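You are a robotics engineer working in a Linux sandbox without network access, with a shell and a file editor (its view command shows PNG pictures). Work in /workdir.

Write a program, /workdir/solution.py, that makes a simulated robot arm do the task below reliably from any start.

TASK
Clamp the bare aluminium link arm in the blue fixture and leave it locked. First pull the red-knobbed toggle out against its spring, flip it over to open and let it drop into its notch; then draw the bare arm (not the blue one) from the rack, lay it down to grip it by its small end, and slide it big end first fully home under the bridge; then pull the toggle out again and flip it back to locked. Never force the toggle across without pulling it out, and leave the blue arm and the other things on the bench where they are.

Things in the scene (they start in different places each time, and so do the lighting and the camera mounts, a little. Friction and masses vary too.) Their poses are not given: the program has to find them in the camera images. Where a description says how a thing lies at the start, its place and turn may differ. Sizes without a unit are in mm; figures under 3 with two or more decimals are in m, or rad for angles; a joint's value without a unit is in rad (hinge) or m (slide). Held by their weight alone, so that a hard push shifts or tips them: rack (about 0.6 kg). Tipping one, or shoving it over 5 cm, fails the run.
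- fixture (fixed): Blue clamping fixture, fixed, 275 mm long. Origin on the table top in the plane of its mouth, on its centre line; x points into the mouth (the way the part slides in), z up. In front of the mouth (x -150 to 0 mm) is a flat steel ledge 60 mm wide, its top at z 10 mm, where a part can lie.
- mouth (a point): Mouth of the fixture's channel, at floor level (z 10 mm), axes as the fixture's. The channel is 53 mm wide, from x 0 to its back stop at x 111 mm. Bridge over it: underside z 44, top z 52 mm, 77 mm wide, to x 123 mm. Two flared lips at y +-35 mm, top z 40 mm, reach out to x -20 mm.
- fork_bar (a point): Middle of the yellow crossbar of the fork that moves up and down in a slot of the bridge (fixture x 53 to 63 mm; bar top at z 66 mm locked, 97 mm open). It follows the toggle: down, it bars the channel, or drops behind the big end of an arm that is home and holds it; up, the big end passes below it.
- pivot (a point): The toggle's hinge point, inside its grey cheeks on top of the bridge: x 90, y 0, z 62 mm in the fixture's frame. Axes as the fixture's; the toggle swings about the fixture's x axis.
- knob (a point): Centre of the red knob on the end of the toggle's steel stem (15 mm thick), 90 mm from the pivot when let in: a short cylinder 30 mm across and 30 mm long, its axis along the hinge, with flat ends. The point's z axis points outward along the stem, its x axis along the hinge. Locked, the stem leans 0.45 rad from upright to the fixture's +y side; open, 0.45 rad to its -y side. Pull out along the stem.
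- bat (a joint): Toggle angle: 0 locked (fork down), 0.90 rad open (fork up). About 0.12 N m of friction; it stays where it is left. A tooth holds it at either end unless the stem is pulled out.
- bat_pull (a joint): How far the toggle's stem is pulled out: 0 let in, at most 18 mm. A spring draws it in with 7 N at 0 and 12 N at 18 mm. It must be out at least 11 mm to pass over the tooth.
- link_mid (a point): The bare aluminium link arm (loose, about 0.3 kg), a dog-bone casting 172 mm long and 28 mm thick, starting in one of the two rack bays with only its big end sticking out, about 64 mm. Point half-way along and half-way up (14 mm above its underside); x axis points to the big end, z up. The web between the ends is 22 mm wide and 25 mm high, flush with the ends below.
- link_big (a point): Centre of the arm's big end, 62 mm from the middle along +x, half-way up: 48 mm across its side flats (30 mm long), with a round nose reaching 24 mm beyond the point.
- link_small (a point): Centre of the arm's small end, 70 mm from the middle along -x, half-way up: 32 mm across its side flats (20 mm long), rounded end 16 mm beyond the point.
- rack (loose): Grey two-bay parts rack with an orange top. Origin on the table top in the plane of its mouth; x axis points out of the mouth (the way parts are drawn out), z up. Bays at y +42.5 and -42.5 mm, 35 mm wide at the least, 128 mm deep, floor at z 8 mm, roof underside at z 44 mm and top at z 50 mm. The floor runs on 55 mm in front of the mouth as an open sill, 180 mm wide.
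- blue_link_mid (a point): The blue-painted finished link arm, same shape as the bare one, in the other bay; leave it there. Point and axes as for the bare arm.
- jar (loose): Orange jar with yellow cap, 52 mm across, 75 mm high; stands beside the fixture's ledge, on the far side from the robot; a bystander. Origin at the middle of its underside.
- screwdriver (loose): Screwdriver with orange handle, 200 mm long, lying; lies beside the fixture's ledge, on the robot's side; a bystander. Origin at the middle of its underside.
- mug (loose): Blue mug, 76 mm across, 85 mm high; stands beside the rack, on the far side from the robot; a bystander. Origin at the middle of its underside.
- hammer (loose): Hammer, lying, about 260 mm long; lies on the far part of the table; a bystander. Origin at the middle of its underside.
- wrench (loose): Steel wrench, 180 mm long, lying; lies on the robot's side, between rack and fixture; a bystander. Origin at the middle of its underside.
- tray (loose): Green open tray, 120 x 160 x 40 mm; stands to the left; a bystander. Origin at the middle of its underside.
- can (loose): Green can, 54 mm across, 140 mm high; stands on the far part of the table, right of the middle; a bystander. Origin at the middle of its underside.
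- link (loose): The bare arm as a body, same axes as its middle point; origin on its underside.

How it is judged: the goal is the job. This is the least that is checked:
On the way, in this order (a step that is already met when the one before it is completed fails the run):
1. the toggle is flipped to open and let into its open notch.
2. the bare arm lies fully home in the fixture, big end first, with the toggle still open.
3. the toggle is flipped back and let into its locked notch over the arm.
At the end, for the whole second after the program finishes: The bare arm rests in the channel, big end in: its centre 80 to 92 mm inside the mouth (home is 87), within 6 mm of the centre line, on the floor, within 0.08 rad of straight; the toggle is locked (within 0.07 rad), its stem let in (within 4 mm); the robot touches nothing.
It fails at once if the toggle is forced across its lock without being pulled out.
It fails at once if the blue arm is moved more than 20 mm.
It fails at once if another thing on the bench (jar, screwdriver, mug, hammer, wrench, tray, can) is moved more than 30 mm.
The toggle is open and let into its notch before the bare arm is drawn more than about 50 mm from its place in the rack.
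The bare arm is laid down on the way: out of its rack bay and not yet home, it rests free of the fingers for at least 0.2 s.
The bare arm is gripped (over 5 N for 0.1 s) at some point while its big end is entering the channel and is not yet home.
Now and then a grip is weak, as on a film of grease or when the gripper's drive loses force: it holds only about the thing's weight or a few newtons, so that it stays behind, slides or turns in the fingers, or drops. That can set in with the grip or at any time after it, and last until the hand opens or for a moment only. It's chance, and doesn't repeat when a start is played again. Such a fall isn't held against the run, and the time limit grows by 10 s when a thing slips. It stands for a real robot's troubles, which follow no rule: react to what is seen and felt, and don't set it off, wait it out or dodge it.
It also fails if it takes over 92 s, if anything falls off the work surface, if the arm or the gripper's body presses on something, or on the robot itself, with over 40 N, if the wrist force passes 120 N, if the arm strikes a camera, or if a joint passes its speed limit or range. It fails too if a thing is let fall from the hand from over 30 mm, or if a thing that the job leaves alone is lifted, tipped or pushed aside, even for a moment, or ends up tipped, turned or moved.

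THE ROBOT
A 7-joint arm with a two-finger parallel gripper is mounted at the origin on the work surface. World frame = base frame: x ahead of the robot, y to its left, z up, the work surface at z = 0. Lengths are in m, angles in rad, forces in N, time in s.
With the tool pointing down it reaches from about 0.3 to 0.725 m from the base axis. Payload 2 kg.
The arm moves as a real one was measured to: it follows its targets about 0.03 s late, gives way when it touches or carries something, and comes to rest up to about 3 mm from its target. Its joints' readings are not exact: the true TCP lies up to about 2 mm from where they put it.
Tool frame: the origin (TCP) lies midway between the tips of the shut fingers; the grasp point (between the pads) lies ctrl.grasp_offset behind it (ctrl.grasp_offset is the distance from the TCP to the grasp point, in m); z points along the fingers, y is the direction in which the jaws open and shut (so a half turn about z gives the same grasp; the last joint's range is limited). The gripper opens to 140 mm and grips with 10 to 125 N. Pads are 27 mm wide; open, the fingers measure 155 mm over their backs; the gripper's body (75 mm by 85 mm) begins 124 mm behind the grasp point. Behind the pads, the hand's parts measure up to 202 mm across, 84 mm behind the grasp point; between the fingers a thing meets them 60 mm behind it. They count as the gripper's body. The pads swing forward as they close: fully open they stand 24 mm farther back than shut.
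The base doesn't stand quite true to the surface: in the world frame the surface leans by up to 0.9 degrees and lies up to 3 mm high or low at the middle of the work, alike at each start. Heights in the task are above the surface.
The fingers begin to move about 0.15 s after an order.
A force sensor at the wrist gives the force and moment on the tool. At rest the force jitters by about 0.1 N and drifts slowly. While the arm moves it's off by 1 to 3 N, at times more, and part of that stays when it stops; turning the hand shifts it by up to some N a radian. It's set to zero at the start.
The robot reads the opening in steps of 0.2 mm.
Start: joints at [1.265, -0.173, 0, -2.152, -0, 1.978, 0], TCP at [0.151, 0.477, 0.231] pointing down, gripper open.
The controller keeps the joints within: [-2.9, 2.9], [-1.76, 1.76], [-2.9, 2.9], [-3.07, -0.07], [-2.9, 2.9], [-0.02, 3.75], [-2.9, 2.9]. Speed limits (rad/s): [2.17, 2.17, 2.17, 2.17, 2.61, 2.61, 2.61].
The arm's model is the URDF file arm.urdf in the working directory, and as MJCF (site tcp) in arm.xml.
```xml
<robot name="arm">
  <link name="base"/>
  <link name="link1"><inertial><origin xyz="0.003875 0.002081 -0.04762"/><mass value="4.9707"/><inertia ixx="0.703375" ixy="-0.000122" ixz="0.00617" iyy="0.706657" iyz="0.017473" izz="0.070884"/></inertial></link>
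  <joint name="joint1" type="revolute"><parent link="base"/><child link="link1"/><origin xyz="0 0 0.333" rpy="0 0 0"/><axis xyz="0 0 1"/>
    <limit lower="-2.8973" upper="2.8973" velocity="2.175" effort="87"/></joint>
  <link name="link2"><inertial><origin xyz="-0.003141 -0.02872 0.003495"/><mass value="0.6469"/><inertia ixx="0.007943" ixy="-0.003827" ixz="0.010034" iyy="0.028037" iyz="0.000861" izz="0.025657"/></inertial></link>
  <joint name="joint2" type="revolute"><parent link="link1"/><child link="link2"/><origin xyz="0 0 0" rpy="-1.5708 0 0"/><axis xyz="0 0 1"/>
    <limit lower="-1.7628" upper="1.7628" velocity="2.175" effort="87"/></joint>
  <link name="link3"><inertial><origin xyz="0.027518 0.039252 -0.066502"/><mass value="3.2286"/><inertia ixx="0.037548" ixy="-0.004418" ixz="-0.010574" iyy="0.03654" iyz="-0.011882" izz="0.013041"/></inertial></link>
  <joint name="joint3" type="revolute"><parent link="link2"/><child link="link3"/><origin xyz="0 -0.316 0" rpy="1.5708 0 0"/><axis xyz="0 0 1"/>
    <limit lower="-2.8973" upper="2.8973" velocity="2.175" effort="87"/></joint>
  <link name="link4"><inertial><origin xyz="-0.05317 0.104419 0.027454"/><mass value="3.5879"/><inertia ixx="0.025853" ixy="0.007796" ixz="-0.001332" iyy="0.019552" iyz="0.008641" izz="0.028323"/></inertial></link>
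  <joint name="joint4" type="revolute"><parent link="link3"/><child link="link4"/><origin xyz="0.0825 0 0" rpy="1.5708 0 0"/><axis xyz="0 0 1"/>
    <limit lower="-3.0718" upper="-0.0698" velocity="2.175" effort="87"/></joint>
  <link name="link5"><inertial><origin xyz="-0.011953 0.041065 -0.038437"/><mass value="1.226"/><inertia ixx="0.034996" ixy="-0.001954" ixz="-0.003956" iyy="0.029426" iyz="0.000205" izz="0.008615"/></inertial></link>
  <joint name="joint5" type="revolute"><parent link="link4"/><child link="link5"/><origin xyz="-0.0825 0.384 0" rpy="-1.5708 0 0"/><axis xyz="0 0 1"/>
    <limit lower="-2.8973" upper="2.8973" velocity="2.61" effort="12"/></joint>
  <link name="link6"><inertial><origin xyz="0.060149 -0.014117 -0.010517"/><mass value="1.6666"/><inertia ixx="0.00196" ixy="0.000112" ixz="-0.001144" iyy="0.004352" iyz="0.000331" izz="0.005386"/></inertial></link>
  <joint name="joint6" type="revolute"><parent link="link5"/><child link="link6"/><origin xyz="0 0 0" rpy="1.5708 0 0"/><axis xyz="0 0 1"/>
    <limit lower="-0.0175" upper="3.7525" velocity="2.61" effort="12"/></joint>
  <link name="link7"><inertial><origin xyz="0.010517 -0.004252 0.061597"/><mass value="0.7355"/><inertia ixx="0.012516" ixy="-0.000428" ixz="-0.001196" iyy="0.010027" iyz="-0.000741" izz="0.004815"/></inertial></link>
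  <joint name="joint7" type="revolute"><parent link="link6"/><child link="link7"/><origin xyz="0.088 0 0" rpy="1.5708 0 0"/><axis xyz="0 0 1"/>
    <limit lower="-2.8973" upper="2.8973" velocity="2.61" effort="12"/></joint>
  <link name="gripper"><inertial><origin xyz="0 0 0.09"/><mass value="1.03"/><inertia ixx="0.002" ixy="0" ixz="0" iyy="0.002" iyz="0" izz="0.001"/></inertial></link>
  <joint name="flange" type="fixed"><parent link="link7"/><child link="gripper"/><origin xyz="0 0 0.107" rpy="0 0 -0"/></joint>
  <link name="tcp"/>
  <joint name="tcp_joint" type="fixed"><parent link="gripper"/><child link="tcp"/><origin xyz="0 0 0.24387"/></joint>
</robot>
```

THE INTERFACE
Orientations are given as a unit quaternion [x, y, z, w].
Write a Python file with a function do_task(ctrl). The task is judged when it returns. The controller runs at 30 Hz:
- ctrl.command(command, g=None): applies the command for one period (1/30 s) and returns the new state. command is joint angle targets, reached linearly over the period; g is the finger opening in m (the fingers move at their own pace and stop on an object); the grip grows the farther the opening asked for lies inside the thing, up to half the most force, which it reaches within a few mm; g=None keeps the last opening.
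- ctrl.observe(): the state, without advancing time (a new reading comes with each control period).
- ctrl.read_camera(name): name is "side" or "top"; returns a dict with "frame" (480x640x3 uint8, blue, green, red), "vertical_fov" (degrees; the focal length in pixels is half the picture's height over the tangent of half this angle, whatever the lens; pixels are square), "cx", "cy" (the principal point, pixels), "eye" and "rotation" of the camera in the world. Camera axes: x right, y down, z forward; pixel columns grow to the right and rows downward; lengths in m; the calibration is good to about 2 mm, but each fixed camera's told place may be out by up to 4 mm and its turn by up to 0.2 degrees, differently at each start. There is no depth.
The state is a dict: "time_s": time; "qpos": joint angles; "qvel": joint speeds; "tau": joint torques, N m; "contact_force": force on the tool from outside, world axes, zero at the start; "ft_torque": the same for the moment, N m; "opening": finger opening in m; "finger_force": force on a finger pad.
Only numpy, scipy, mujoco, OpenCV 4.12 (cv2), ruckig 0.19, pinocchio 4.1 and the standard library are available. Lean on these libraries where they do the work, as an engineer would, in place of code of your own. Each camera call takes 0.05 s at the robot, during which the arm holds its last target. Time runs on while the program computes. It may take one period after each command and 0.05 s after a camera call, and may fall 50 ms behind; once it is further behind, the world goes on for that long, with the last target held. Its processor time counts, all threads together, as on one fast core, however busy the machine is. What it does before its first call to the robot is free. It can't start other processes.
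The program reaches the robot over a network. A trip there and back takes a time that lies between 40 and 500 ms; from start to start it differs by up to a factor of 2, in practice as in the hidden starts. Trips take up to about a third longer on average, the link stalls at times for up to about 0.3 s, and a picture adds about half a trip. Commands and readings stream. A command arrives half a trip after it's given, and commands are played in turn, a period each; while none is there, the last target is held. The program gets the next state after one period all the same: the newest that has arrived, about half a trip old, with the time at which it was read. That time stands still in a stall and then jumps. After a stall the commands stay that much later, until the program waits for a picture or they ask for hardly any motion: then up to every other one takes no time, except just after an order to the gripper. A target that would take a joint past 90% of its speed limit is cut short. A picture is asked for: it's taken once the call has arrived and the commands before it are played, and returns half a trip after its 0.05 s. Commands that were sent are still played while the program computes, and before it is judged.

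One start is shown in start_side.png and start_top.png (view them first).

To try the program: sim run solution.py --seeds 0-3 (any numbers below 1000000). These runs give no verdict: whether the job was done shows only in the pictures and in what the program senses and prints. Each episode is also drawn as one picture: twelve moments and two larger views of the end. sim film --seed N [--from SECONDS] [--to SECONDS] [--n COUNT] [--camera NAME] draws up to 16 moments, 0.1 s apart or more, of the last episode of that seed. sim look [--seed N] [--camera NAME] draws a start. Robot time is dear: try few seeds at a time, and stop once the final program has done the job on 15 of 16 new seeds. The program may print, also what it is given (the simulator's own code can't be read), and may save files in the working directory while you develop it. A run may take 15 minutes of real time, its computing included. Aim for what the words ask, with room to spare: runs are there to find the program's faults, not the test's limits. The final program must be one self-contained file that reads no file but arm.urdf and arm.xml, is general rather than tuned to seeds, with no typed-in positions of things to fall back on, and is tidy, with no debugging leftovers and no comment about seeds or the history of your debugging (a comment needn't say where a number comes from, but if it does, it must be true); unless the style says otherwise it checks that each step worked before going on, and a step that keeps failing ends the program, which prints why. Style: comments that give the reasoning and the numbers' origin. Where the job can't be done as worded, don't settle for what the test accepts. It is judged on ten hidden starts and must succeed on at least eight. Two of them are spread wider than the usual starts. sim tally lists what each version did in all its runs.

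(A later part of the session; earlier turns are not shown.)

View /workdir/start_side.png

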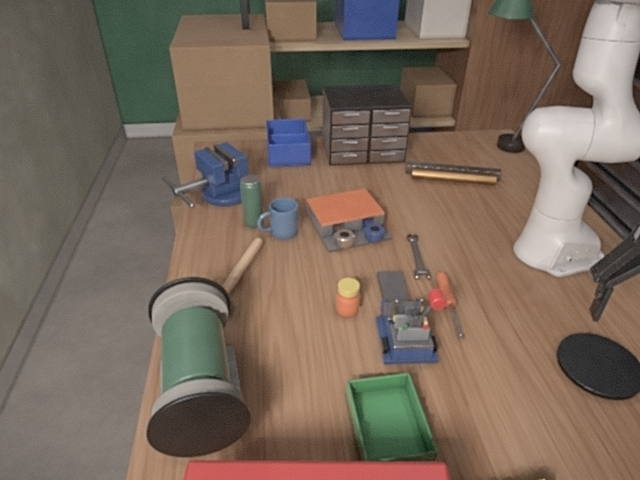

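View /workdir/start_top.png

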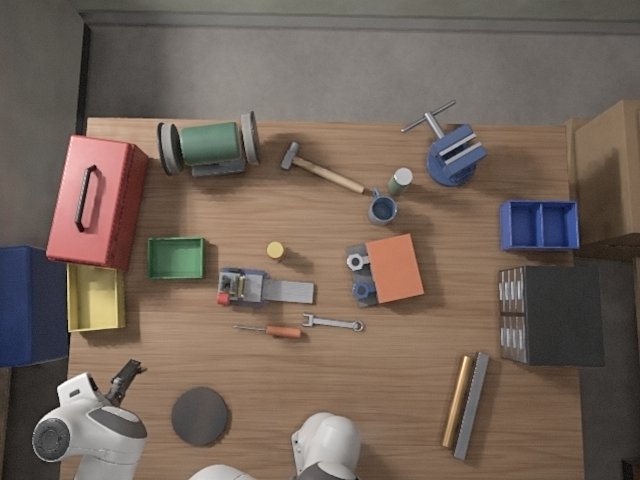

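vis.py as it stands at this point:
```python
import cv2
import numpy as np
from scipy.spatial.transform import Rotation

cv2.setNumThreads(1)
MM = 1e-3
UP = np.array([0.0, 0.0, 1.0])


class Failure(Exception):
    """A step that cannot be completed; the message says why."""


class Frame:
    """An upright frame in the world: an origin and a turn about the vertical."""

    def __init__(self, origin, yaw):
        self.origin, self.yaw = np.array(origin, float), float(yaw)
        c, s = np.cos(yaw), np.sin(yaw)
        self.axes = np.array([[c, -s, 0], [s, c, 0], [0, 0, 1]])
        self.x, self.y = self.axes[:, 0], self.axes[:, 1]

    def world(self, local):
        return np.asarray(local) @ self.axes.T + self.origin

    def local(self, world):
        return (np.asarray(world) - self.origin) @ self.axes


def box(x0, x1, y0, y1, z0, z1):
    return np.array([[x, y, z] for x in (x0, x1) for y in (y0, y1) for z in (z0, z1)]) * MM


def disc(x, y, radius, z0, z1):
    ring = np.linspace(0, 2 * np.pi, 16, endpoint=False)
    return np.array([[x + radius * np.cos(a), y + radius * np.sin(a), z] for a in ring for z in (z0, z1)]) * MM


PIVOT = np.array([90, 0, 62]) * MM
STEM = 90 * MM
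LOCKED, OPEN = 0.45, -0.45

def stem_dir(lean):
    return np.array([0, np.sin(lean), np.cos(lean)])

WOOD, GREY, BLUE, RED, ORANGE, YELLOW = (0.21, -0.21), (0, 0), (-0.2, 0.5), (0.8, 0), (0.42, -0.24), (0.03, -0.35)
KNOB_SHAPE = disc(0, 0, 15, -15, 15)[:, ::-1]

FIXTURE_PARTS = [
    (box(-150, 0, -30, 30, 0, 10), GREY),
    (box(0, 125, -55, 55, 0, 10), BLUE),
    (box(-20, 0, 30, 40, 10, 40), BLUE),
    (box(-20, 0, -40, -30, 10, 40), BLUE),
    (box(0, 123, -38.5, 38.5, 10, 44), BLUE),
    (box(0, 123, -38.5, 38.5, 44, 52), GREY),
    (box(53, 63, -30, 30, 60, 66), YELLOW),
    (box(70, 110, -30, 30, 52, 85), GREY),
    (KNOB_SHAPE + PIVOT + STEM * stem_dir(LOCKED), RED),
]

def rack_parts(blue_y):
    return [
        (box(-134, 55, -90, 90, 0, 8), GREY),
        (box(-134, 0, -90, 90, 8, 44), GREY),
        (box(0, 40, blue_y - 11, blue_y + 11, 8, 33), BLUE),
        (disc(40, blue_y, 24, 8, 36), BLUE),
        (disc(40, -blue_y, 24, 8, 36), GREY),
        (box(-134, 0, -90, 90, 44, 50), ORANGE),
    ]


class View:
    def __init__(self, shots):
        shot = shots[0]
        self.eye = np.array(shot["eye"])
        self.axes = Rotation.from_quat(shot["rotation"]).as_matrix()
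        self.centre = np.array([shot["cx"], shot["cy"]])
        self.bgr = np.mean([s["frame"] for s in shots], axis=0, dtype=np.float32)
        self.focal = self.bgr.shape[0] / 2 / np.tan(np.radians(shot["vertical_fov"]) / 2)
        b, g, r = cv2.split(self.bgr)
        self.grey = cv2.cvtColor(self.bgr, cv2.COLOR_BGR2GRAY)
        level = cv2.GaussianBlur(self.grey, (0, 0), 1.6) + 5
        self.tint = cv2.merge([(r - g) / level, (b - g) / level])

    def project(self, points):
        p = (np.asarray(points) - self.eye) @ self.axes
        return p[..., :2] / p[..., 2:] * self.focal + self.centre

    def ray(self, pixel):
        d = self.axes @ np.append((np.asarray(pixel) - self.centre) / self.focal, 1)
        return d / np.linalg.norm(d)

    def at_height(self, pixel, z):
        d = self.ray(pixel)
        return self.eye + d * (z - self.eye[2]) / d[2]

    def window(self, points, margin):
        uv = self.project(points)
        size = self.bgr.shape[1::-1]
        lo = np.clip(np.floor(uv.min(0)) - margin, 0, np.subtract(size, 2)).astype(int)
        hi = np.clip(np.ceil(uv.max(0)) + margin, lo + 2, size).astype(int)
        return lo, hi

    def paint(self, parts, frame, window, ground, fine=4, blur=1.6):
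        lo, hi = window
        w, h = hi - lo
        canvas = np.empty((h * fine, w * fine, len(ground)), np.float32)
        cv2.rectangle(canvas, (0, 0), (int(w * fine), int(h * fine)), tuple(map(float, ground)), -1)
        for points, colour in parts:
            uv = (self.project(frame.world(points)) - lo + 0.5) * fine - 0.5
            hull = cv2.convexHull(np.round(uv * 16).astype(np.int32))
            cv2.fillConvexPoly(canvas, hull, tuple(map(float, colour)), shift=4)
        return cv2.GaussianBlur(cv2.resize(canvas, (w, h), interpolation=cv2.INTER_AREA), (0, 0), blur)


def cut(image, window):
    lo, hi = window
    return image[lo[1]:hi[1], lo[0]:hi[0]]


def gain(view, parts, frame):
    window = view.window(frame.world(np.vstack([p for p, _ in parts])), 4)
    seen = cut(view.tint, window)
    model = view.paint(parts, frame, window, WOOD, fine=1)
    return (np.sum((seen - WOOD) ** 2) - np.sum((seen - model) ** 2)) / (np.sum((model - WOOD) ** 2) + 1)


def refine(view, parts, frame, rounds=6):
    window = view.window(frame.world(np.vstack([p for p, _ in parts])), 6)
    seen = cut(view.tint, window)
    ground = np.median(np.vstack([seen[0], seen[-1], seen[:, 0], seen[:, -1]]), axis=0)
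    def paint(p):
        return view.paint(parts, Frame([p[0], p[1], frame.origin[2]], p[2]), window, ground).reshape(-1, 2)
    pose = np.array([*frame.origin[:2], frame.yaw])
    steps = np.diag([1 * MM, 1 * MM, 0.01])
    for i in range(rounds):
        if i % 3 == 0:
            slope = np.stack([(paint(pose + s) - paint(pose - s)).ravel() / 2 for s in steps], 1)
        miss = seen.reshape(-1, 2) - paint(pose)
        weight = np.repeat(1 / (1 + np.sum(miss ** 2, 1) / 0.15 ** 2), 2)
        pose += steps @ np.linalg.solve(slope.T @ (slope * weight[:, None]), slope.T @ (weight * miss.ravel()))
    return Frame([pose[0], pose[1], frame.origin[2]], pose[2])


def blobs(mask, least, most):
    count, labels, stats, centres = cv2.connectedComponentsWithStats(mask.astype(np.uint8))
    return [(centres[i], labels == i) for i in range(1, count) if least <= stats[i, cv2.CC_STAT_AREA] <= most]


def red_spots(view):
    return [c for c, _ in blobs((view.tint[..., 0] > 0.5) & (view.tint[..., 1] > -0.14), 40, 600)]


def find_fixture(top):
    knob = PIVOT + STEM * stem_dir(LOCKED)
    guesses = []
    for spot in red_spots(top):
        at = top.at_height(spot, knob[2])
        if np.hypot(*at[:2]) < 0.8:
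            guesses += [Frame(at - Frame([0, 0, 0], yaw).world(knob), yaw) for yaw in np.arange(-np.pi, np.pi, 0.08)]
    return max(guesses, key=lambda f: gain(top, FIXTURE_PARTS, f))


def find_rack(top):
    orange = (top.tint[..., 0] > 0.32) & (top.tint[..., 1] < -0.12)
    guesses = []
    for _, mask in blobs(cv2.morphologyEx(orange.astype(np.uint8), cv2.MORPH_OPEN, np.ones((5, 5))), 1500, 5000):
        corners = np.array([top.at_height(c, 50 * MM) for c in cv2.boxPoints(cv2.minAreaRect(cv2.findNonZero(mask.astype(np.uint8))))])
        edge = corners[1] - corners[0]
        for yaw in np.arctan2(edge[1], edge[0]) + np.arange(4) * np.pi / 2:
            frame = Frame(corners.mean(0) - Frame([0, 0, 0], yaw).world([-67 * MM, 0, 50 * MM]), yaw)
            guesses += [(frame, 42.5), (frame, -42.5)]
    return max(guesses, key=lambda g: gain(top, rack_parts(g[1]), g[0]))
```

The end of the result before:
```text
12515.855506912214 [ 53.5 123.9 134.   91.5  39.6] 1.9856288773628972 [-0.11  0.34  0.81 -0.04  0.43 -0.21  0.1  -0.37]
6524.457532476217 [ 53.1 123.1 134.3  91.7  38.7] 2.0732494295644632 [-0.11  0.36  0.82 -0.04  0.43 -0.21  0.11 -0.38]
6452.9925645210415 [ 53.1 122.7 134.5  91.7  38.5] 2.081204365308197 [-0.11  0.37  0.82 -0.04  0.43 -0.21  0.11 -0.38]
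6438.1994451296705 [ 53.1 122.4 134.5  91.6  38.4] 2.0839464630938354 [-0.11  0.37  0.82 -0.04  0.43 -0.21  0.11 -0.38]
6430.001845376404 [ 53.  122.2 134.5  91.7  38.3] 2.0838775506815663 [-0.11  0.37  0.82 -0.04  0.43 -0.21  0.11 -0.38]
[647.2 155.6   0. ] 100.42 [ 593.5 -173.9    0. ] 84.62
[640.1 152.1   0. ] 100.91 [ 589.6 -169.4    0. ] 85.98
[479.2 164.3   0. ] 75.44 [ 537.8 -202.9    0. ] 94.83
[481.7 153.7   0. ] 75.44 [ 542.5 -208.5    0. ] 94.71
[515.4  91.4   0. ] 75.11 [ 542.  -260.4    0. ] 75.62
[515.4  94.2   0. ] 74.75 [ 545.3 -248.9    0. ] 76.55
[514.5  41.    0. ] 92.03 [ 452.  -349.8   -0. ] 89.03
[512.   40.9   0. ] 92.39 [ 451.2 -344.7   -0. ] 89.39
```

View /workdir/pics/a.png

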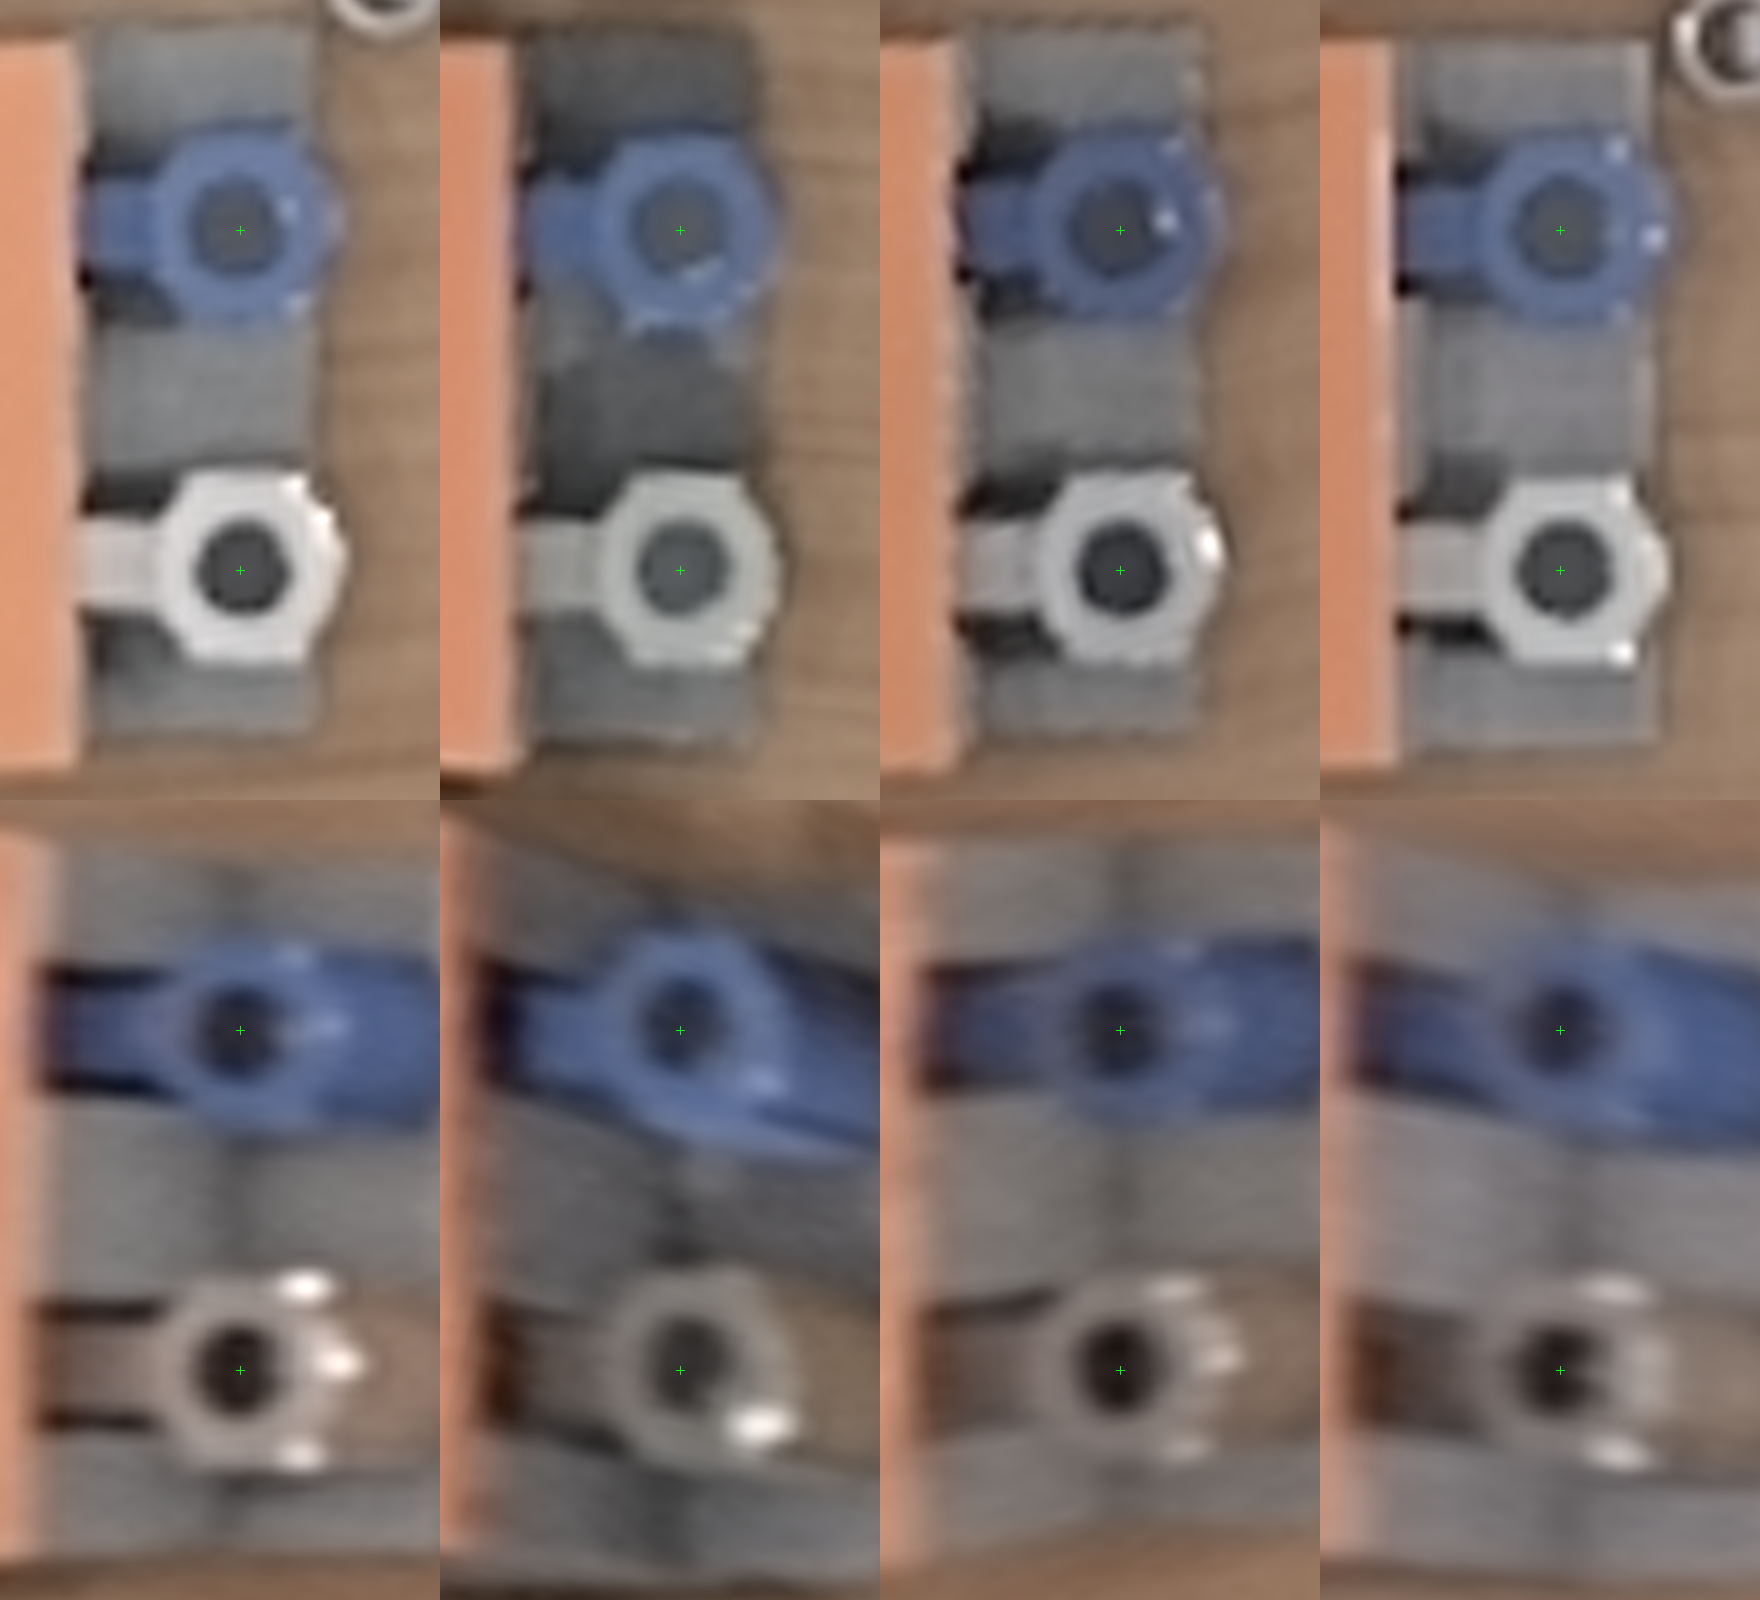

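```bash
cd /workdir; python3 - <<'E'
s=open('vis.py').read()
s=s.replace("(0.21, -0.21), (0, 0), (-0.2, 0.5), (0.8, 0), (0.42, -0.24), (0.03, -0.35)","(0.22, -0.17), (0.01, 0), (-0.11, 0.37), (0.82, -0.04), (0.43, -0.21), (0.11, -0.38)")
s=s.replace("box(0, 125, -55, 55","box(0, 123, -53, 53").replace("blur=1.6","blur=2.1").replace("(0, 0), 1.6)","(0, 0), 2.0)").replace("box(-134, 0, -90, 90,","box(-134, 0, -91, 91,")
open('vis.py','w').write(s)
E
cat > p2.py <<'E'
import sys; sys.path.insert(0,'/workdir')
from vis import *
import mujoco,pickle
m=mujoco.MjModel.from_xml_path('arm.xml');d=mujoco.MjData(m)
def fk(q):
    d.qpos[:]=q;mujoco.mj_kinematics(m,d);mujoco.mj_comPos(m,d);return d.site_xpos[0].copy(),d.site_xmat[0].reshape(3,3).copy()
def ik(p,R,q):
    q=q.copy();J=np.zeros((6,7))
    for i in range(3):
        a,B=fk(q);mujoco.mj_jacSite(m,d,J[:3],J[3:],0)
        e=np.r_[p-a,Rotation.from_matrix(R@B.T).as_rotvec()]
        k=[0,1,3,4,5,6];q[k]+=np.linalg.solve(J[:,k],e)
    return q
def tool(x,z=-UP): return np.c_[x,np.cross(z,x),z]
def do_task(ctrl):
    top=View([ctrl.read_camera('top')]);F=refine(top,FIXTURE_PARTS,find_fixture(top));print(F.origin,F.yaw)
    S=dict(q=ctrl.observe()['qpos'].copy());S['p'],S['R']=fk(S['q']);log=[]
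    def go(p,R,T,g=None,every=0,stop=99):
        p0,R0=S['p'],S['R'];p=p0 if p is None else F.world(np.array(p)*MM);R=R0 if R is None else R;rv=Rotation.from_matrix(R@R0.T).as_rotvec();n=int(T*30);f0=ctrl.observe()['contact_force']
        for i in range(1,n+1):
            u=i/n;u=u**3*(10-15*u+6*u*u) if stop==99 else u
            S['p']=p0+(p-p0)*u;S['R']=Rotation.from_rotvec(rv*u).as_matrix()@R0;S['q']=ik(S['p'],S['R'],S['q']);s=ctrl.command(S['q'],g)
            log.append((S['q'],s));a,B=fk(s['qpos']);hit=np.linalg.norm(s['contact_force']-f0)>stop
            if i==n or hit or every and i%every==0:
                print('%.2f'%s['time_s'],(F.local(S['p'])*1e3).round(1),(F.local(a)*1e3).round(1),'rot',(Rotation.from_matrix(B@S['R'].T).as_rotvec()@F.axes*1e3).round(),'F',(s['contact_force']@F.axes).round(1),'M',(s['ft_torque']@F.axes).round(2),'%.1f %.1f'%(s['opening']*1e3,s['finger_force']))
            if hit:break
    np.set_printoptions(suppress=True)
    here=lambda:F.local(S['p'])*1e3
    go([-60,0,220],tool(F.x),1.6,0.0,6);go([-60,0,30],None,1.2);go(None,None,.6,None,6)
    print('touch');go([-60,0,-10],None,2.7,None,3,15);go(None,None,.5,None,5)
    go([-60,0,90],None,.7);go([20,0,90],None,1,.105);go([20,0,22],None,1);go(None,None,.4)
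    print('bridge');go(None,None,1,.074,2)
    go([20,4,22],None,1,None,5,25);go([20,-4,22],None,2,None,5,40);go([20,0,22],None,1,None,5,40)
    go(None,None,.6,.105,3);go([20,0,200],None,1)
    n=stem_dir(LOCKED);k=(PIVOT+STEM*n)*1e3;z=-F.axes@n
    go(k+n*50,tool(np.cross(-F.x,z),z),1.6,.06);go(k-n*12,None,1);go(None,None,.4)
    pics=[{c:[ctrl.read_camera(c)] for c in('top','side')}]
    print('knob');go(None,None,1,.0,2)
    go(k+n*20,None,2.5,None,3,22);go(None,None,.4,None,4);go(k-n*12,None,1);go(None,None,.6,.06);go(k+n*50,None,1)
    pickle.dump((log,pics),open('data/p2.pkl','wb'))
E
cat vis.py > p2f.py; tail -n +3 p2.py >> p2f.py; sim run p2f.py --seeds 1
```

```text
seed 1: ran (26.33 s)
  peaks (forces smoothed over 0.04 s; joint_speed as a share of its limit): {'wrist_N': 17.96, 'joint_speed': 0.91}
  printed:
    [0.47924725 0.16428309 0.        ] 1.3195806714323113
    0.32 [215.4 389.8 230.3] [219.2 395.9 229.9] rot [ 0.  1. -1.] F [0.7 0.9 0.6] M [ 0.09 -0.07  0.01] 139.9 0.0
    0.52 [190.9 355.1 229.4] [206.3 376.8 229. ] rot [ 1.  5. -4.] F [2.6 3.3 0.8] M [ 0.23 -0.18  0.02] 94.7 0.0
    0.72 [142.8 287.1 227.6] [166.7 320.6 228.9] rot [ 1.  5. -8.] F [ 1.4  0.6 -2.4] M [ 0.18 -0.15 -0.  ] 44.8 0.0
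    0.92 [ 79.9 198.1 225.2] [106.6 237.4 226.9] rot [  2.   4. -11.] F [ 0.6  2.3 -1.3] M [ 0.07 -0.05  0.  ] 0.2 0.0
    1.12 [ 17.  109.  222.9] [ 39.7 145.2 224.1] rot [  1.   0. -11.] F [-1.3  1.1 -0.6] M [-0.08 -0.01 -0.02] 0.0 0.0
    1.31 [-31.   41.  221.1] [-15.7  68.8 220.9] rot [-1.  0. -9.] F [-0.3  0.2  2.4] M [-0.13  0.1  -0.01] 0.0 0.0
    1.51 [-55.5   6.4 220.2] [-51.2  16.8 218.8] rot [ 0.  3. -5.] F [-0.5 -1.2  0.2] M [-0.19  0.12 -0.  ] 0.0 0.0
    1.72 [-60.   0. 220.] [-62.2  -0.2 219.1] rot [-1.  3. -1.] F [-0.6 -0.7 -0. ] M [-0.1   0.05  0.  ] 0.0 0.0
    2.91 [-60.  -0.  30.] [-61.    0.7  29. ] rot [2. 4. 2.] F [-0.1  0.1 -1. ] M [ 0.01 -0.01  0.  ] 0.0 0.0
    3.11 [-60.  -0.  30.] [-60.8   0.3  29.3] rot [1. 3. 2.] F [ 0.2 -0.   0.1] M [-0.02 -0.03  0.  ] 0.0 0.0
    3.31 [-60.  -0.  30.] [-60.8   0.3  29.3] rot [1. 3. 2.] F [ 0.4  0.  -0.1] M [-0.01 -0.03  0.02] 0.0 0.0
    3.51 [-60.  -0.  30.] [-60.8   0.3  29.3] rot [1. 3. 2.] F [0.3 0.3 0. ] M [-0.   -0.03  0.  ] 0.0 0.0
    touch
    3.61 [-60.   -0.   28.5] [-60.8   0.3  29.3] rot [1. 3. 2.] F [0.3 0.2 0.1] M [ 0.   -0.02  0.01] 0.0 0.0
    3.71 [-60.  -0.  27.] [-60.9   0.6  29.1] rot [1. 4. 2.] F [ 0.3 -0.1 -0.1] M [-0.02 -0.03 -0.01] 0.0 0.0
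    3.81 [-60.   -0.   25.6] [-61.1   1.   27.8] rot [2. 4. 3.] F [ 0.2  0.2 -0.1] M [ 0.03 -0.01  0.  ] 0.0 0.0
    3.92 [-60.   -0.   24.1] [-61.    0.9  25.7] rot [2. 4. 2.] F [ 0.4  0.6 -0.4] M [ 0.01 -0.    0.  ] 0.0 0.0
    4.02 [-60.   -0.   22.6] [-61.    0.8  24.1] rot [2. 4. 2.] F [ 0.2  0.2 -0.3] M [ 0.   -0.02  0.01] 0.0 0.0
    4.11 [-60.   -0.   21.1] [-60.9   0.8  23. ] rot [2. 4. 3.] F [ 0.5 -0.4 -0.1] M [-0.02 -0.01  0.  ] 0.0 0.0
    4.21 [-60.   -0.   19.6] [-61.    0.8  21.6] rot [2. 4. 2.] F [-0.1 -0.3 -0. ] M [ 0.01 -0.02 -0.01] 0.0 0.0
    4.32 [-60.   -0.   18.1] [-61.    0.8  19.9] rot [2. 4. 2.] F [ 0.1 -0.4 -0.1] M [-0.   -0.01  0.01] 0.0 0.0
    4.42 [-60.   -0.   16.7] [-61.    0.8  18.4] rot [2. 4. 2.] F [ 0.  -0.2  0.3] M [ 0.01 -0.01  0.  ] 0.0 0.0
    4.52 [-60.   -0.   15.2] [-61.    0.8  16.9] rot [2. 4. 2.] F [ 0.2 -0.4  0.2] M [-0.01 -0.01 -0.  ] 0.0 0.0
    4.61 [-60.   -0.   13.7] [-61.    0.8  15.6] rot [2. 4. 2.] F [ 0.2 -0.3  0.2] M [ 0.01 -0.01 -0.01] 0.0 0.0
    4.72 [-60.   -0.   12.2] [-61.    0.8  14. ] rot [2. 4. 2.] F [ 0.1 -0.2 -0. ] M [-0.   -0.02  0.01] 0.0 0.0
    4.81 [-60.   -0.   10.7] [-61.    0.7  12.6] rot [2. 4. 2.] F [0.2 0.  0.3] M [ 0.02 -0.01  0.01] 0.0 0.0
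    4.92 [-60.   -0.    9.3] [-61.    0.8  11. ] rot [2. 4. 3.] F [ 0.2 -0.1 -0.2] M [ 0.   -0.02 -0.01] 0.0 0.0
    5.01 [-60.   -0.    7.8] [-60.9   0.7  10.5] rot [1. 4. 2.] F [-0.4  1.3  5.3] M [0.44 0.17 0.01] 0.0 2.8
    5.11 [-60.   -0.    6.3] [-60.9   0.7  10.5] rot [1. 4. 2.] F [-1.   1.4  7. ] M [0.58 0.24 0.01] 0.0 3.4
    5.21 [-60.   -0.    4.8] [-60.9   0.7  10.4] rot [1. 4. 3.] F [-1.5  2.3 10.7] M [0.88 0.39 0.02] 0.0 5.2
    5.32 [-60.   -0.    3.3] [-61.    0.7  10.4] rot [1. 4. 2.] F [-2.   3.3 14.8] M [1.24 0.54 0.05] 0.0 7.2
    5.48 [-60.   -0.    3.3] [-60.9   0.7  10.4] rot [1. 4. 2.] F [-2.   4.1 16.6] M [1.43 0.63 0.03] 0.0 8.3
    5.65 [-60.   -0.    3.3] [-61.    0.7  10.3] rot [2. 4. 2.] F [-2.2  4.1 16.6] M [1.42 0.64 0.05] 0.0 8.3
    5.81 [-60.   -0.    3.3] [-61.    0.7  10.4] rot [1. 4. 2.] F [-2.3  4.1 16.8] M [1.42 0.62 0.03] 0.0 8.3
    6.51 [-60.  -0.  90.] [-61.    0.3  91.6] rot [-4.  1.  2.] F [-0.2 -0.4  1.7] M [ 0.03 -0.01 -0.  ] 0.0 0.0
    7.52 [20. -0. 90.] [19.3  0.2 89.2] rot [-3.  1.  3.] F [0.7 0.3 0.2] M [ 0.02 -0.1   0.01] 105.1 0.0
    8.51 [20. -0. 22.] [19.   0.7 21.5] rot [2. 3. 3.] F [ 0.  -0.1 -0.4] M [-0.   -0.02  0.  ] 105.1 0.0
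    8.91 [20. -0. 22.] [19.1  0.5 21.4] rot [1. 3. 3.] F [ 0.1  0.1 -0.1] M [ 0.02 -0.01  0.01] 105.1 0.0
    bridge
    8.98 [20. -0. 22.] [19.1  0.5 21.4] rot [1. 3. 3.] F [0.3 0.2 0.1] M [-0.01 -0.01 -0.  ] 105.1 0.0
    9.04 [20. -0. 22.] [19.1  0.6 21.3] rot [2. 3. 3.] F [0.1 0.1 0. ] M [ 0.   -0.01  0.01] 105.1 0.0
    9.11 [20. -0. 22.] [19.1  0.5 21.4] rot [1. 3. 3.] F [-0.  -0.1  0.1] M [ 0.   -0.03 -0.  ] 105.1 0.0
    9.18 [20. -0. 22.] [19.1  0.5 21.4] rot [1. 3. 3.] F [ 0.1 -0.2 -0.1] M [ 0.01 -0.    0.  ] 95.2 0.0
    9.25 [20. -0. 22.] [19.1 -4.4 22.9] rot [-9.  0.  0.] F [ 3.3 -4.  14.8] M [ 1.12 -0.9   0.11] 76.7 8.5
    9.32 [20. -0. 22.] [19.2 -4.2 23.3] rot [-7. -1.  0.] F [-0.  -2.5  1. ] M [-1.1   0.24 -0.16] 75.4 44.6
    9.38 [20. -0. 22.] [19.2 -4.2 23.2] rot [-7. -1.  0.] F [-1.  -3.3  3. ] M [-1.38  0.5  -0.15] 75.4 44.7
    9.44 [20. -0. 22.] [19.2 -4.2 23.2] rot [-7. -1.  0.] F [-0.7 -3.3  2.7] M [-1.34  0.39 -0.14] 75.4 44.7
    9.51 [20. -0. 22.] [19.2 -4.2 23.2] rot [-7. -1.  0.] F [-0.8 -3.6  2.5] M [-1.39  0.45 -0.15] 75.4 44.7
    9.58 [20. -0. 22.] [19.2 -4.2 23.3] rot [-7. -1.  0.] F [-0.8 -3.5  2.6] M [-1.37  0.45 -0.15] 75.4 44.7
    9.64 [20. -0. 22.] [19.2 -4.2 23.2] rot [-7. -1.  0.] F [-0.8 -3.8  2.6] M [-1.38  0.43 -0.14] 75.4 44.7
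    9.71 [20. -0. 22.] [19.2 -4.2 23.2] rot [-7. -1.  0.] F [-0.7 -3.6  2.6] M [-1.36  0.44 -0.16] 75.4 44.7
    9.78 [20. -0. 22.] [19.3 -4.2 23.3] rot [-7. -1.  0.] F [-0.7 -3.9  2.5] M [-1.38  0.45 -0.15] 75.4 44.7
    9.85 [20. -0. 22.] [19.2 -4.2 23.3] rot [-7. -1.  0.] F [-0.7 -3.4  2.7] M [-1.37  0.44 -0.16] 75.4 44.7
    9.92 [20. -0. 22.] [19.2 -4.2 23.3] rot [-7. -1.  1.] F [-1.  -3.6  2.6] M [-1.37  0.45 -0.16] 75.4 44.7
    10.08 [20.   0.7 22. ] [19.2 -4.1 23.2] rot [-7. -1.  0.] F [-0.7 -3.8  2.9] M [-1.37  0.45 -0.14] 75.4 44.7
    10.24 [20.   1.3 22. ] [19.2 -4.2 23.3] rot [-7. -1.  0.] F [-0.4 -4.1  2.6] M [-1.48  0.36 -0.15] 75.4 44.7
    10.42 [20.  2. 22.] [19.2 -4.1 23.2] rot [-7. -1.  1.] F [ 0.  -5.5  1.5] M [-1.88  0.3  -0.14] 75.4 44.6
    10.58 [20.   2.7 22. ] [19.3 -4.1 23.3] rot [-7. -2.  1.] F [-0.1 -6.9  1.3] M [-2.    0.25 -0.14] 75.4 44.5
    10.74 [20.   3.3 22. ] [19.2 -4.  23.2] rot [-8. -2.  0.] F [ 0.2 -8.3  0.9] M [-2.16  0.25 -0.12] 75.4 44.5
    10.91 [20.  4. 22.] [19.2 -4.  23.3] rot [-8. -2.  1.] F [ 0.3 -9.5  0.6] M [-2.27  0.23 -0.11] 75.4 44.6
    11.08 [20.   3.3 22. ] [19.2 -3.9 23.2] rot [-8. -2.  1.] F [ 0.4 -9.7  0.9] M [-2.28  0.24 -0.08] 75.4 44.6
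    11.25 [20.   2.7 22. ] [19.2 -4.  23.2] rot [-8. -2.  0.] F [ 0.3 -9.8  0.7] M [-2.24  0.26 -0.11] 75.4 44.6
    11.41 [20.  2. 22.] [19.2 -3.9 23.2] rot [-8. -2.  1.] F [ 0.4 -9.6  0.3] M [-2.14  0.21 -0.07] 75.4 44.6
    11.58 [20.   1.3 22. ] [19.3 -4.  23.3] rot [-8. -2.  1.] F [ 0.7 -9.4 -0.1] M [-2.05  0.11 -0.07] 75.4 44.6
    11.75 [20.   0.7 22. ] [19.2 -4.1 23.3] rot [-8. -2.  0.] F [ 0.8 -8.3  0.1] M [-1.76  0.14 -0.07] 75.4 44.6
    11.92 [20. -0. 22.] [19.3 -4.1 23.3] rot [-8. -2.  0.] F [ 0.2 -6.6  0.9] M [-1.37  0.26 -0.07] 75.4 44.6
    12.07 [20.  -0.7 22. ] [19.2 -4.2 23.3] rot [-8. -2.  0.] F [-0.1 -5.7  1.1] M [-1.28  0.3  -0.07] 75.4 44.6
    12.24 [20.  -1.3 22. ] [19.3 -4.2 23.3] rot [-8. -2.  0.] F [-0.4 -4.6  1.8] M [-1.16  0.36 -0.09] 75.4 44.6
    12.41 [20. -2. 22.] [19.2 -4.3 23.3] rot [-7. -2.  0.] F [-0.7 -3.1  2.1] M [-1.04  0.4  -0.11] 75.4 44.7
    12.58 [20.  -2.7 22. ] [19.2 -4.3 23.3] rot [-7. -1.  0.] F [-0.7 -1.9  2. ] M [-0.91  0.43 -0.11] 75.4 44.8
    12.74 [20.  -3.3 22. ] [19.3 -4.3 23.3] rot [-7. -1.  0.] F [-1.2 -0.5  2.7] M [-0.79  0.46 -0.13] 75.4 44.8
    12.92 [20. -4. 22.] [19.2 -4.4 23.3] rot [-6. -1.  0.] F [-1.2  1.   3.2] M [-0.65  0.49 -0.13] 75.4 44.9
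    13.07 [20.  -3.3 22. ] [19.3 -4.4 23.3] rot [-6. -1.  0.] F [-1.   1.4  3. ] M [-0.67  0.49 -0.13] 75.4 45.0
    13.25 [20.  -2.7 22. ] [19.2 -4.3 23.3] rot [-6. -1.  0.] F [-1.2  1.1  2.9] M [-0.7   0.47 -0.1 ] 75.4 45.0
    13.42 [20. -2. 22.] [19.2 -4.3 23.3] rot [-6. -1.  0.] F [-1.1  0.9  3. ] M [-0.74  0.47 -0.12] 75.4 45.0
    13.58 [20.  -1.3 22. ] [19.2 -4.3 23.3] rot [-6. -1.  0.] F [-1.6  0.8  3.8] M [-0.85  0.54 -0.11] 75.4 45.0
    13.74 [20.  -0.7 22. ] [19.2 -4.2 23.2] rot [-6. -0.  0.] F [-1.4 -0.6  3.6] M [-1.1   0.51 -0.14] 75.4 45.0
    13.91 [20. -0. 22.] [19.2 -4.2 23.3] rot [-6. -1.  0.] F [-1.  -1.8  2.5] M [-1.49  0.39 -0.17] 75.4 44.9
    14.02 [20. -0. 22.] [19.1 -4.2 23.2] rot [-6. -1.  0.] F [-0.8 -2.3  2.1] M [-1.53  0.34 -0.14] 75.4 44.8
    14.12 [20. -0. 22.] [19.2 -4.2 23.2] rot [-6. -1.  0.] F [-0.9 -2.4  2.4] M [-1.51  0.34 -0.13] 75.4 44.8
    14.21 [20. -0. 22.] [18.3 -1.  21. ] rot [-1.  3.  2.] F [-0.6  0.7  0.7] M [0.15 0.08 0.  ] 93.6 0.0
    14.32 [20. -0. 22.] [18.9  0.4 20.6] rot [0. 3. 3.] F [ 0.4  0.3 -0. ] M [ 0.02 -0.05  0.  ] 105.1 0.0
    14.42 [20. -0. 22.] [19.   0.  21.2] rot [-0.  3.  3.] F [-0.   0.2 -0.2] M [-0.02  0.01  0.01] 105.1 0.0
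    14.51 [20. -0. 22.] [19.1  0.1 21.2] rot [-0.  3.  3.] F [ 0.5  0.1 -0.2] M [-0.01 -0.02  0.  ] 105.1 0.0
    15.52 [ 20.  -0. 200.] [ 18.9  -0.5 200.6] rot [-3.  2.  1.] F [0.5 0.  1.5] M [ 0.02 -0.    0.  ] 105.1 0.0
    17.11 [ 90.   60.9 188.1] [ 91.6  63.9 186.5] rot [ 3. -2.  5.] F [ 0.8  1.  -0.4] M [ 1.09 -0.09  0.02] 60.1 0.0
    18.12 [ 90.   33.9 132.2] [ 89.2  35.4 131.2] rot [4. 1. 1.] F [-0.  -0.1 -0.4] M [ 1.03 -0.03  0.02] 60.1 0.0
    18.52 [ 90.   33.9 132.2] [ 89.6  35.1 131.6] rot [3. 0. 1.] F [-0.1  0.5  0.1] M [ 1.02 -0.03  0.  ] 60.1 0.0
    knob
    18.88 [ 90.   33.9 132.2] [ 89.6  35.  131.7] rot [3. 0. 1.] F [-0.3  0.7 -0.1] M [ 1.02 -0.04  0.02] 60.1 0.0
    18.94 [ 90.   33.9 132.2] [ 89.6  35.  131.6] rot [3. 0. 1.] F [-0.3  0.5  0. ] M [ 1.05 -0.04  0.02] 60.1 0.0
    19.00 [ 90.   33.9 132.2] [ 89.6  35.1 131.6] rot [3. 0. 1.] F [-0.2  0.5 -0.1] M [ 1.04 -0.03 -0.01] 60.1 0.0
    19.07 [ 90.   33.9 132.2] [ 89.6  35.  131.6] rot [3. 0. 1.] F [-0.2  0.4 -0.1] M [ 1.02 -0.04  0.01] 50.2 0.0
    19.14 [ 90.   33.9 132.2] [ 83.8  34.6 131.6] rot [ 3. 12. -7.] F [-12.4   5.1   5.1] M [ 1.54  3.13 -1.69] 31.7 4.7
    19.21 [ 90.   33.9 132.2] [ 82.4  34.9 132.1] rot [ 3. 14. -8.] F [-5.6 -2.1 -5.3] M [ 0.92  1.05 -0.71] 27.4 63.8
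    19.27 [ 90.   33.9 132.2] [ 82.5  34.8 132. ] rot [ 3. 13. -8.] F [-7.9  4.3  4.1] M [ 1.67  2.16 -1.26] 27.4 65.2
    19.33 [ 90.   33.9 132.2] [ 82.6  34.8 132. ] rot [ 3. 13. -7.] F [-8.   4.5  4.6] M [ 1.58  2.22 -1.31] 27.4 65.1
    19.40 [ 90.   33.9 132.2] [ 82.6  34.8 132. ] rot [ 3. 13. -7.] F [-7.7  4.2  4.2] M [ 1.53  2.25 -1.3 ] 27.4 65.1
    19.47 [ 90.   33.9 132.2] [ 82.6  34.8 132. ] rot [ 2. 13. -7.] F [-8.   4.4  4.3] M [ 1.55  2.24 -1.3 ] 27.4 65.1
    19.54 [ 90.   33.9 132.2] [ 82.6  34.8 132. ] rot [ 3. 13. -7.] F [-8.2  4.3  4.3] M [ 1.55  2.23 -1.32] 27.4 65.1
    19.60 [ 90.   33.9 132.2] [ 82.6  34.8 132. ] rot [ 3. 13. -7.] F [-7.8  4.3  4.4] M [ 1.55  2.23 -1.3 ] 27.4 65.1
    19.68 [ 90.   33.9 132.2] [ 82.6  34.8 132. ] rot [ 3. 13. -7.] F [-7.8  4.5  4.3] M [ 1.56  2.23 -1.32] 27.4 65.1
    19.74 [ 90.   33.9 132.2] [ 82.5  34.8 132. ] rot [ 3. 13. -7.] F [-8.1  4.4  4.4] M [ 1.54  2.23 -1.29] 27.4 65.1
    19.80 [ 90.   33.9 132.2] [ 82.6  34.8 131.9] rot [ 3. 13. -7.] F [-8.   4.2  4.4] M [ 1.54  2.23 -1.31] 27.4 65.1
    19.91 [ 90.   34.5 133.4] [ 82.6  34.8 132. ] rot [ 2. 13. -7.] F [-8.1  4.3  4.1] M [ 1.55  2.24 -1.3 ] 27.4 65.1
    20.01 [ 90.   35.  134.5] [ 82.6  34.8 132. ] rot [ 2. 12. -7.] F [-7.3  3.6  1.9] M [ 1.64  2.1  -1.25] 27.4 65.0
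    20.11 [ 90.   35.6 135.7] [ 82.6  34.8 132.1] rot [ 2. 12. -7.] F [-7.2  2.3 -0.5] M [ 1.66  2.   -1.18] 27.4 64.6
    20.21 [ 90.   36.2 136.8] [ 82.6  34.8 132.2] rot [ 2. 12. -8.] F [-6.7  0.2 -3.4] M [ 1.43  1.77 -1.06] 27.4 64.2
    20.30 [ 90.   36.7 138. ] [ 82.7  34.9 132.2] rot [ 3. 12. -8.] F [-6.4 -1.5 -6.1] M [ 1.22  1.66 -0.99] 27.4 63.9
    20.41 [ 90.   37.3 139.2] [ 82.7  34.9 132.4] rot [ 3. 11. -8.] F [-6.  -2.5 -7.6] M [ 1.17  1.56 -0.91] 27.4 63.8
    20.50 [ 90.   37.8 140.3] [ 82.7  35.3 133.2] rot [ 3. 11. -8.] F [-5.9 -2.7 -7.8] M [ 1.19  1.55 -0.91] 27.4 63.7
    20.60 [ 90.   38.4 141.5] [ 82.6  36.  134.5] rot [ 3. 11. -8.] F [-6.1 -2.4 -8. ] M [ 1.16  1.53 -0.89] 27.4 63.7
    20.71 [ 90.   38.9 142.6] [ 82.7  36.6 135.7] rot [ 3. 11. -8.] F [-5.9 -3.3 -8. ] M [ 1.14  1.47 -0.88] 27.4 63.7
    20.80 [ 90.   39.5 143.8] [ 82.6  36.9 136.5] rot [ 3. 11. -8.] F [-6.2 -3.2 -8.5] M [ 1.12  1.45 -0.86] 27.4 63.7
    20.90 [ 90.   40.1 144.9] [ 82.7  37.5 137.5] rot [ 3. 11. -8.] F [-6.7 -3.3 -9. ] M [ 1.11  1.45 -0.86] 27.4 63.7
    21.00 [ 90.   40.6 146.1] [ 82.7  38.  138.6] rot [ 3. 11. -8.] F [-5.3 -3.4 -8.9] M [ 1.09  1.41 -0.85] 27.4 63.6
    21.11 [ 90.   41.2 147.2] [ 82.7  38.5 139.8] rot [ 3. 11. -8.] F [-5.5 -3.8 -9.3] M [ 1.08  1.37 -0.82] 27.4 63.6
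    21.20 [ 90.   41.7 148.4] [ 82.7  39.  140.7] rot [ 3. 11. -8.] F [ -5.1  -3.9 -10. ] M [ 1.05  1.36 -0.82] 27.4 63.5
    21.30 [ 90.   42.3 149.5] [ 82.7  39.5 141.7] rot [ 3. 11. -8.] F [-5.3 -4.2 -9.8] M [ 1.03  1.34 -0.8 ] 27.4 63.5
    21.41 [ 90.   42.8 150.7] [ 82.7  40.  142.8] rot [ 3. 11. -8.] F [ -5.4  -4.4 -10.2] M [ 1.01  1.31 -0.77] 27.4 63.5
    21.50 [ 90.   43.4 151.8] [ 82.7  40.5 143.8] rot [ 3. 11. -8.] F [ -5.3  -4.1 -10.4] M [ 0.99  1.28 -0.78] 27.4 63.4
    21.60 [ 90.   43.9 153. ] [ 82.7  41.  144.8] rot [ 3. 11. -8.] F [ -5.5  -4.4 -10.8] M [ 0.98  1.25 -0.78] 27.4 63.4
    21.71 [ 90.   44.5 154.1] [ 82.7  41.5 145.9] rot [ 3. 11. -8.] F [ -5.1  -4.7 -10.6] M [ 0.96  1.23 -0.75] 27.4 63.3
    21.81 [ 90.   45.1 155.3] [ 82.8  42.1 146.9] rot [ 3. 11. -8.] F [ -5.   -5.2 -10.8] M [ 0.93  1.2  -0.73] 27.4 63.3
    21.91 [ 90.   45.6 156.4] [ 82.7  42.5 148. ] rot [ 3. 11. -8.] F [ -5.3  -4.9 -11.6] M [ 0.92  1.17 -0.72] 27.4 63.3
    21.98 [ 90.   46.  157.2] [ 82.7  42.9 148.7] rot [ 3. 11. -8.] F [ -4.1  -8.2 -16.8] M [ 0.74  0.89 -0.6 ] 27.4 62.5
    22.11 [ 90.   46.  157.2] [ 82.5  42.9 148.6] rot [ 4. 11. -8.] F [ -2.9  -8.5 -15.5] M [ 0.48  0.48 -0.4 ] 27.4 62.8
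    22.23 [ 90.   46.  157.2] [ 82.5  43.  148.6] rot [ 4. 11. -8.] F [ -3.1  -8.6 -15.5] M [ 0.48  0.48 -0.39] 27.4 62.8
    22.37 [ 90.   46.  157.2] [ 82.5  43.  148.6] rot [ 4. 11. -8.] F [ -3.   -8.5 -15.4] M [ 0.48  0.47 -0.39] 27.4 62.8
    23.38 [ 90.   33.9 132.2] [ 82.4  34.8 132. ] rot [ 4. 11. -7.] F [-7.3  2.7  2.9] M [ 1.3   2.04 -1.2 ] 27.4 64.9
    23.97 [ 90.   33.9 132.2] [ 90.2  35.  131.7] rot [ 2. -2.  3.] F [0.5 0.4 0. ] M [ 1.04 -0.04  0.03] 60.1 0.0
    24.98 [ 90.   60.9 188.1] [ 90.1  60.3 187.8] rot [-3. -3.  0.] F [-0.1  0.5 -0.3] M [ 1.04 -0.05  0.02] 60.1 0.0
seed 1 drawn, picture: /workdir/pics/film_5_1.png
1 run
```

View /workdir/pics/film_5_1.png

```bash
cd /workdir; sim film --seed 1 --from 9 --to 22.2 --n 4; sim film --seed 1 --camera foo
```

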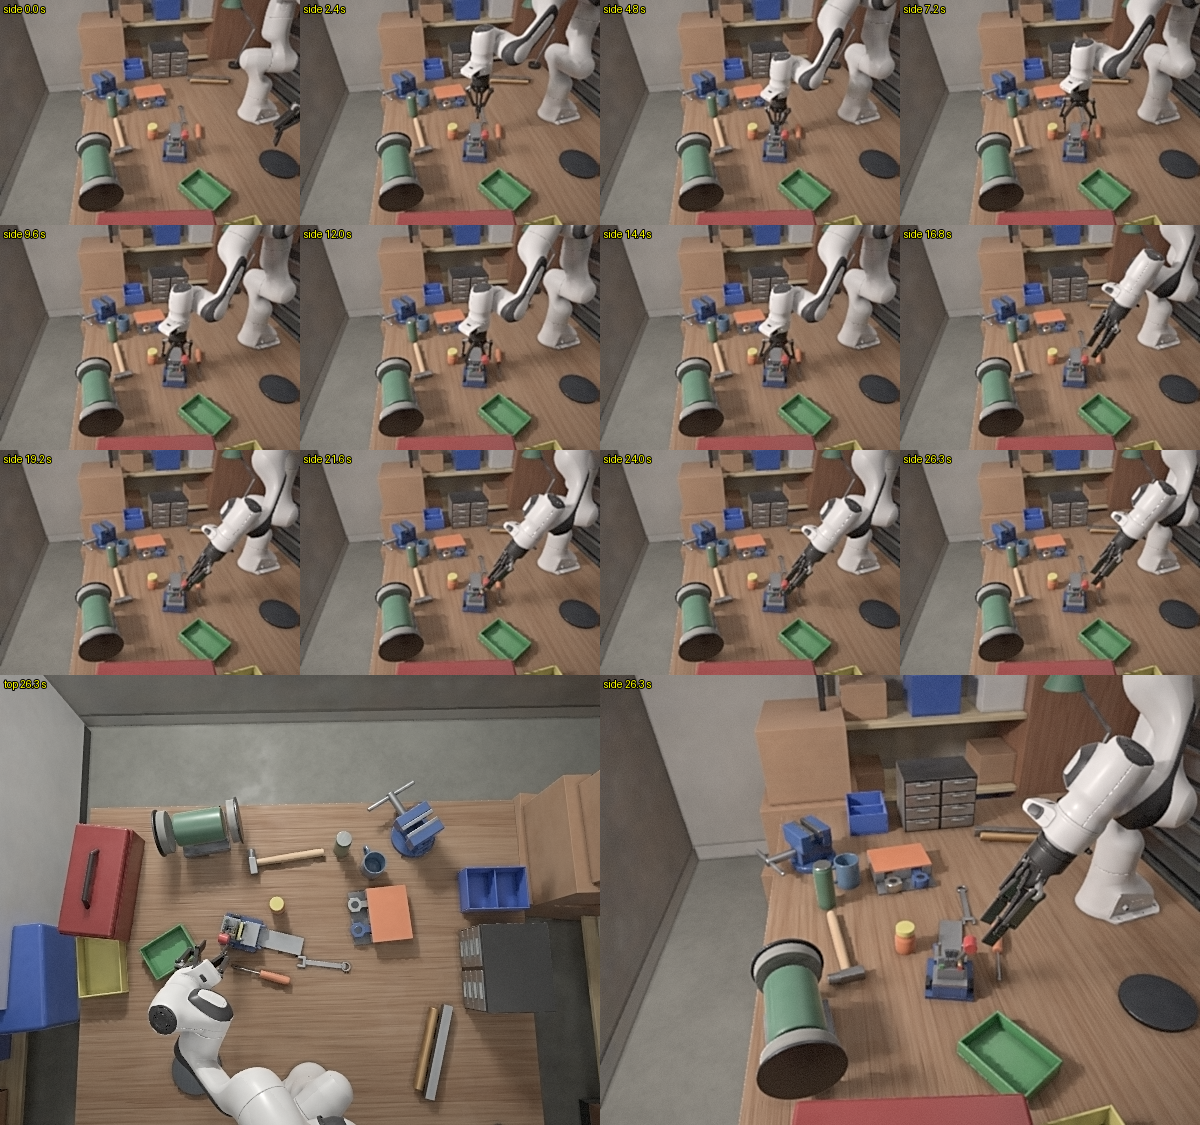

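```text
picture: /workdir/pics/part_0_1.png
refused: cameras: side, top
```

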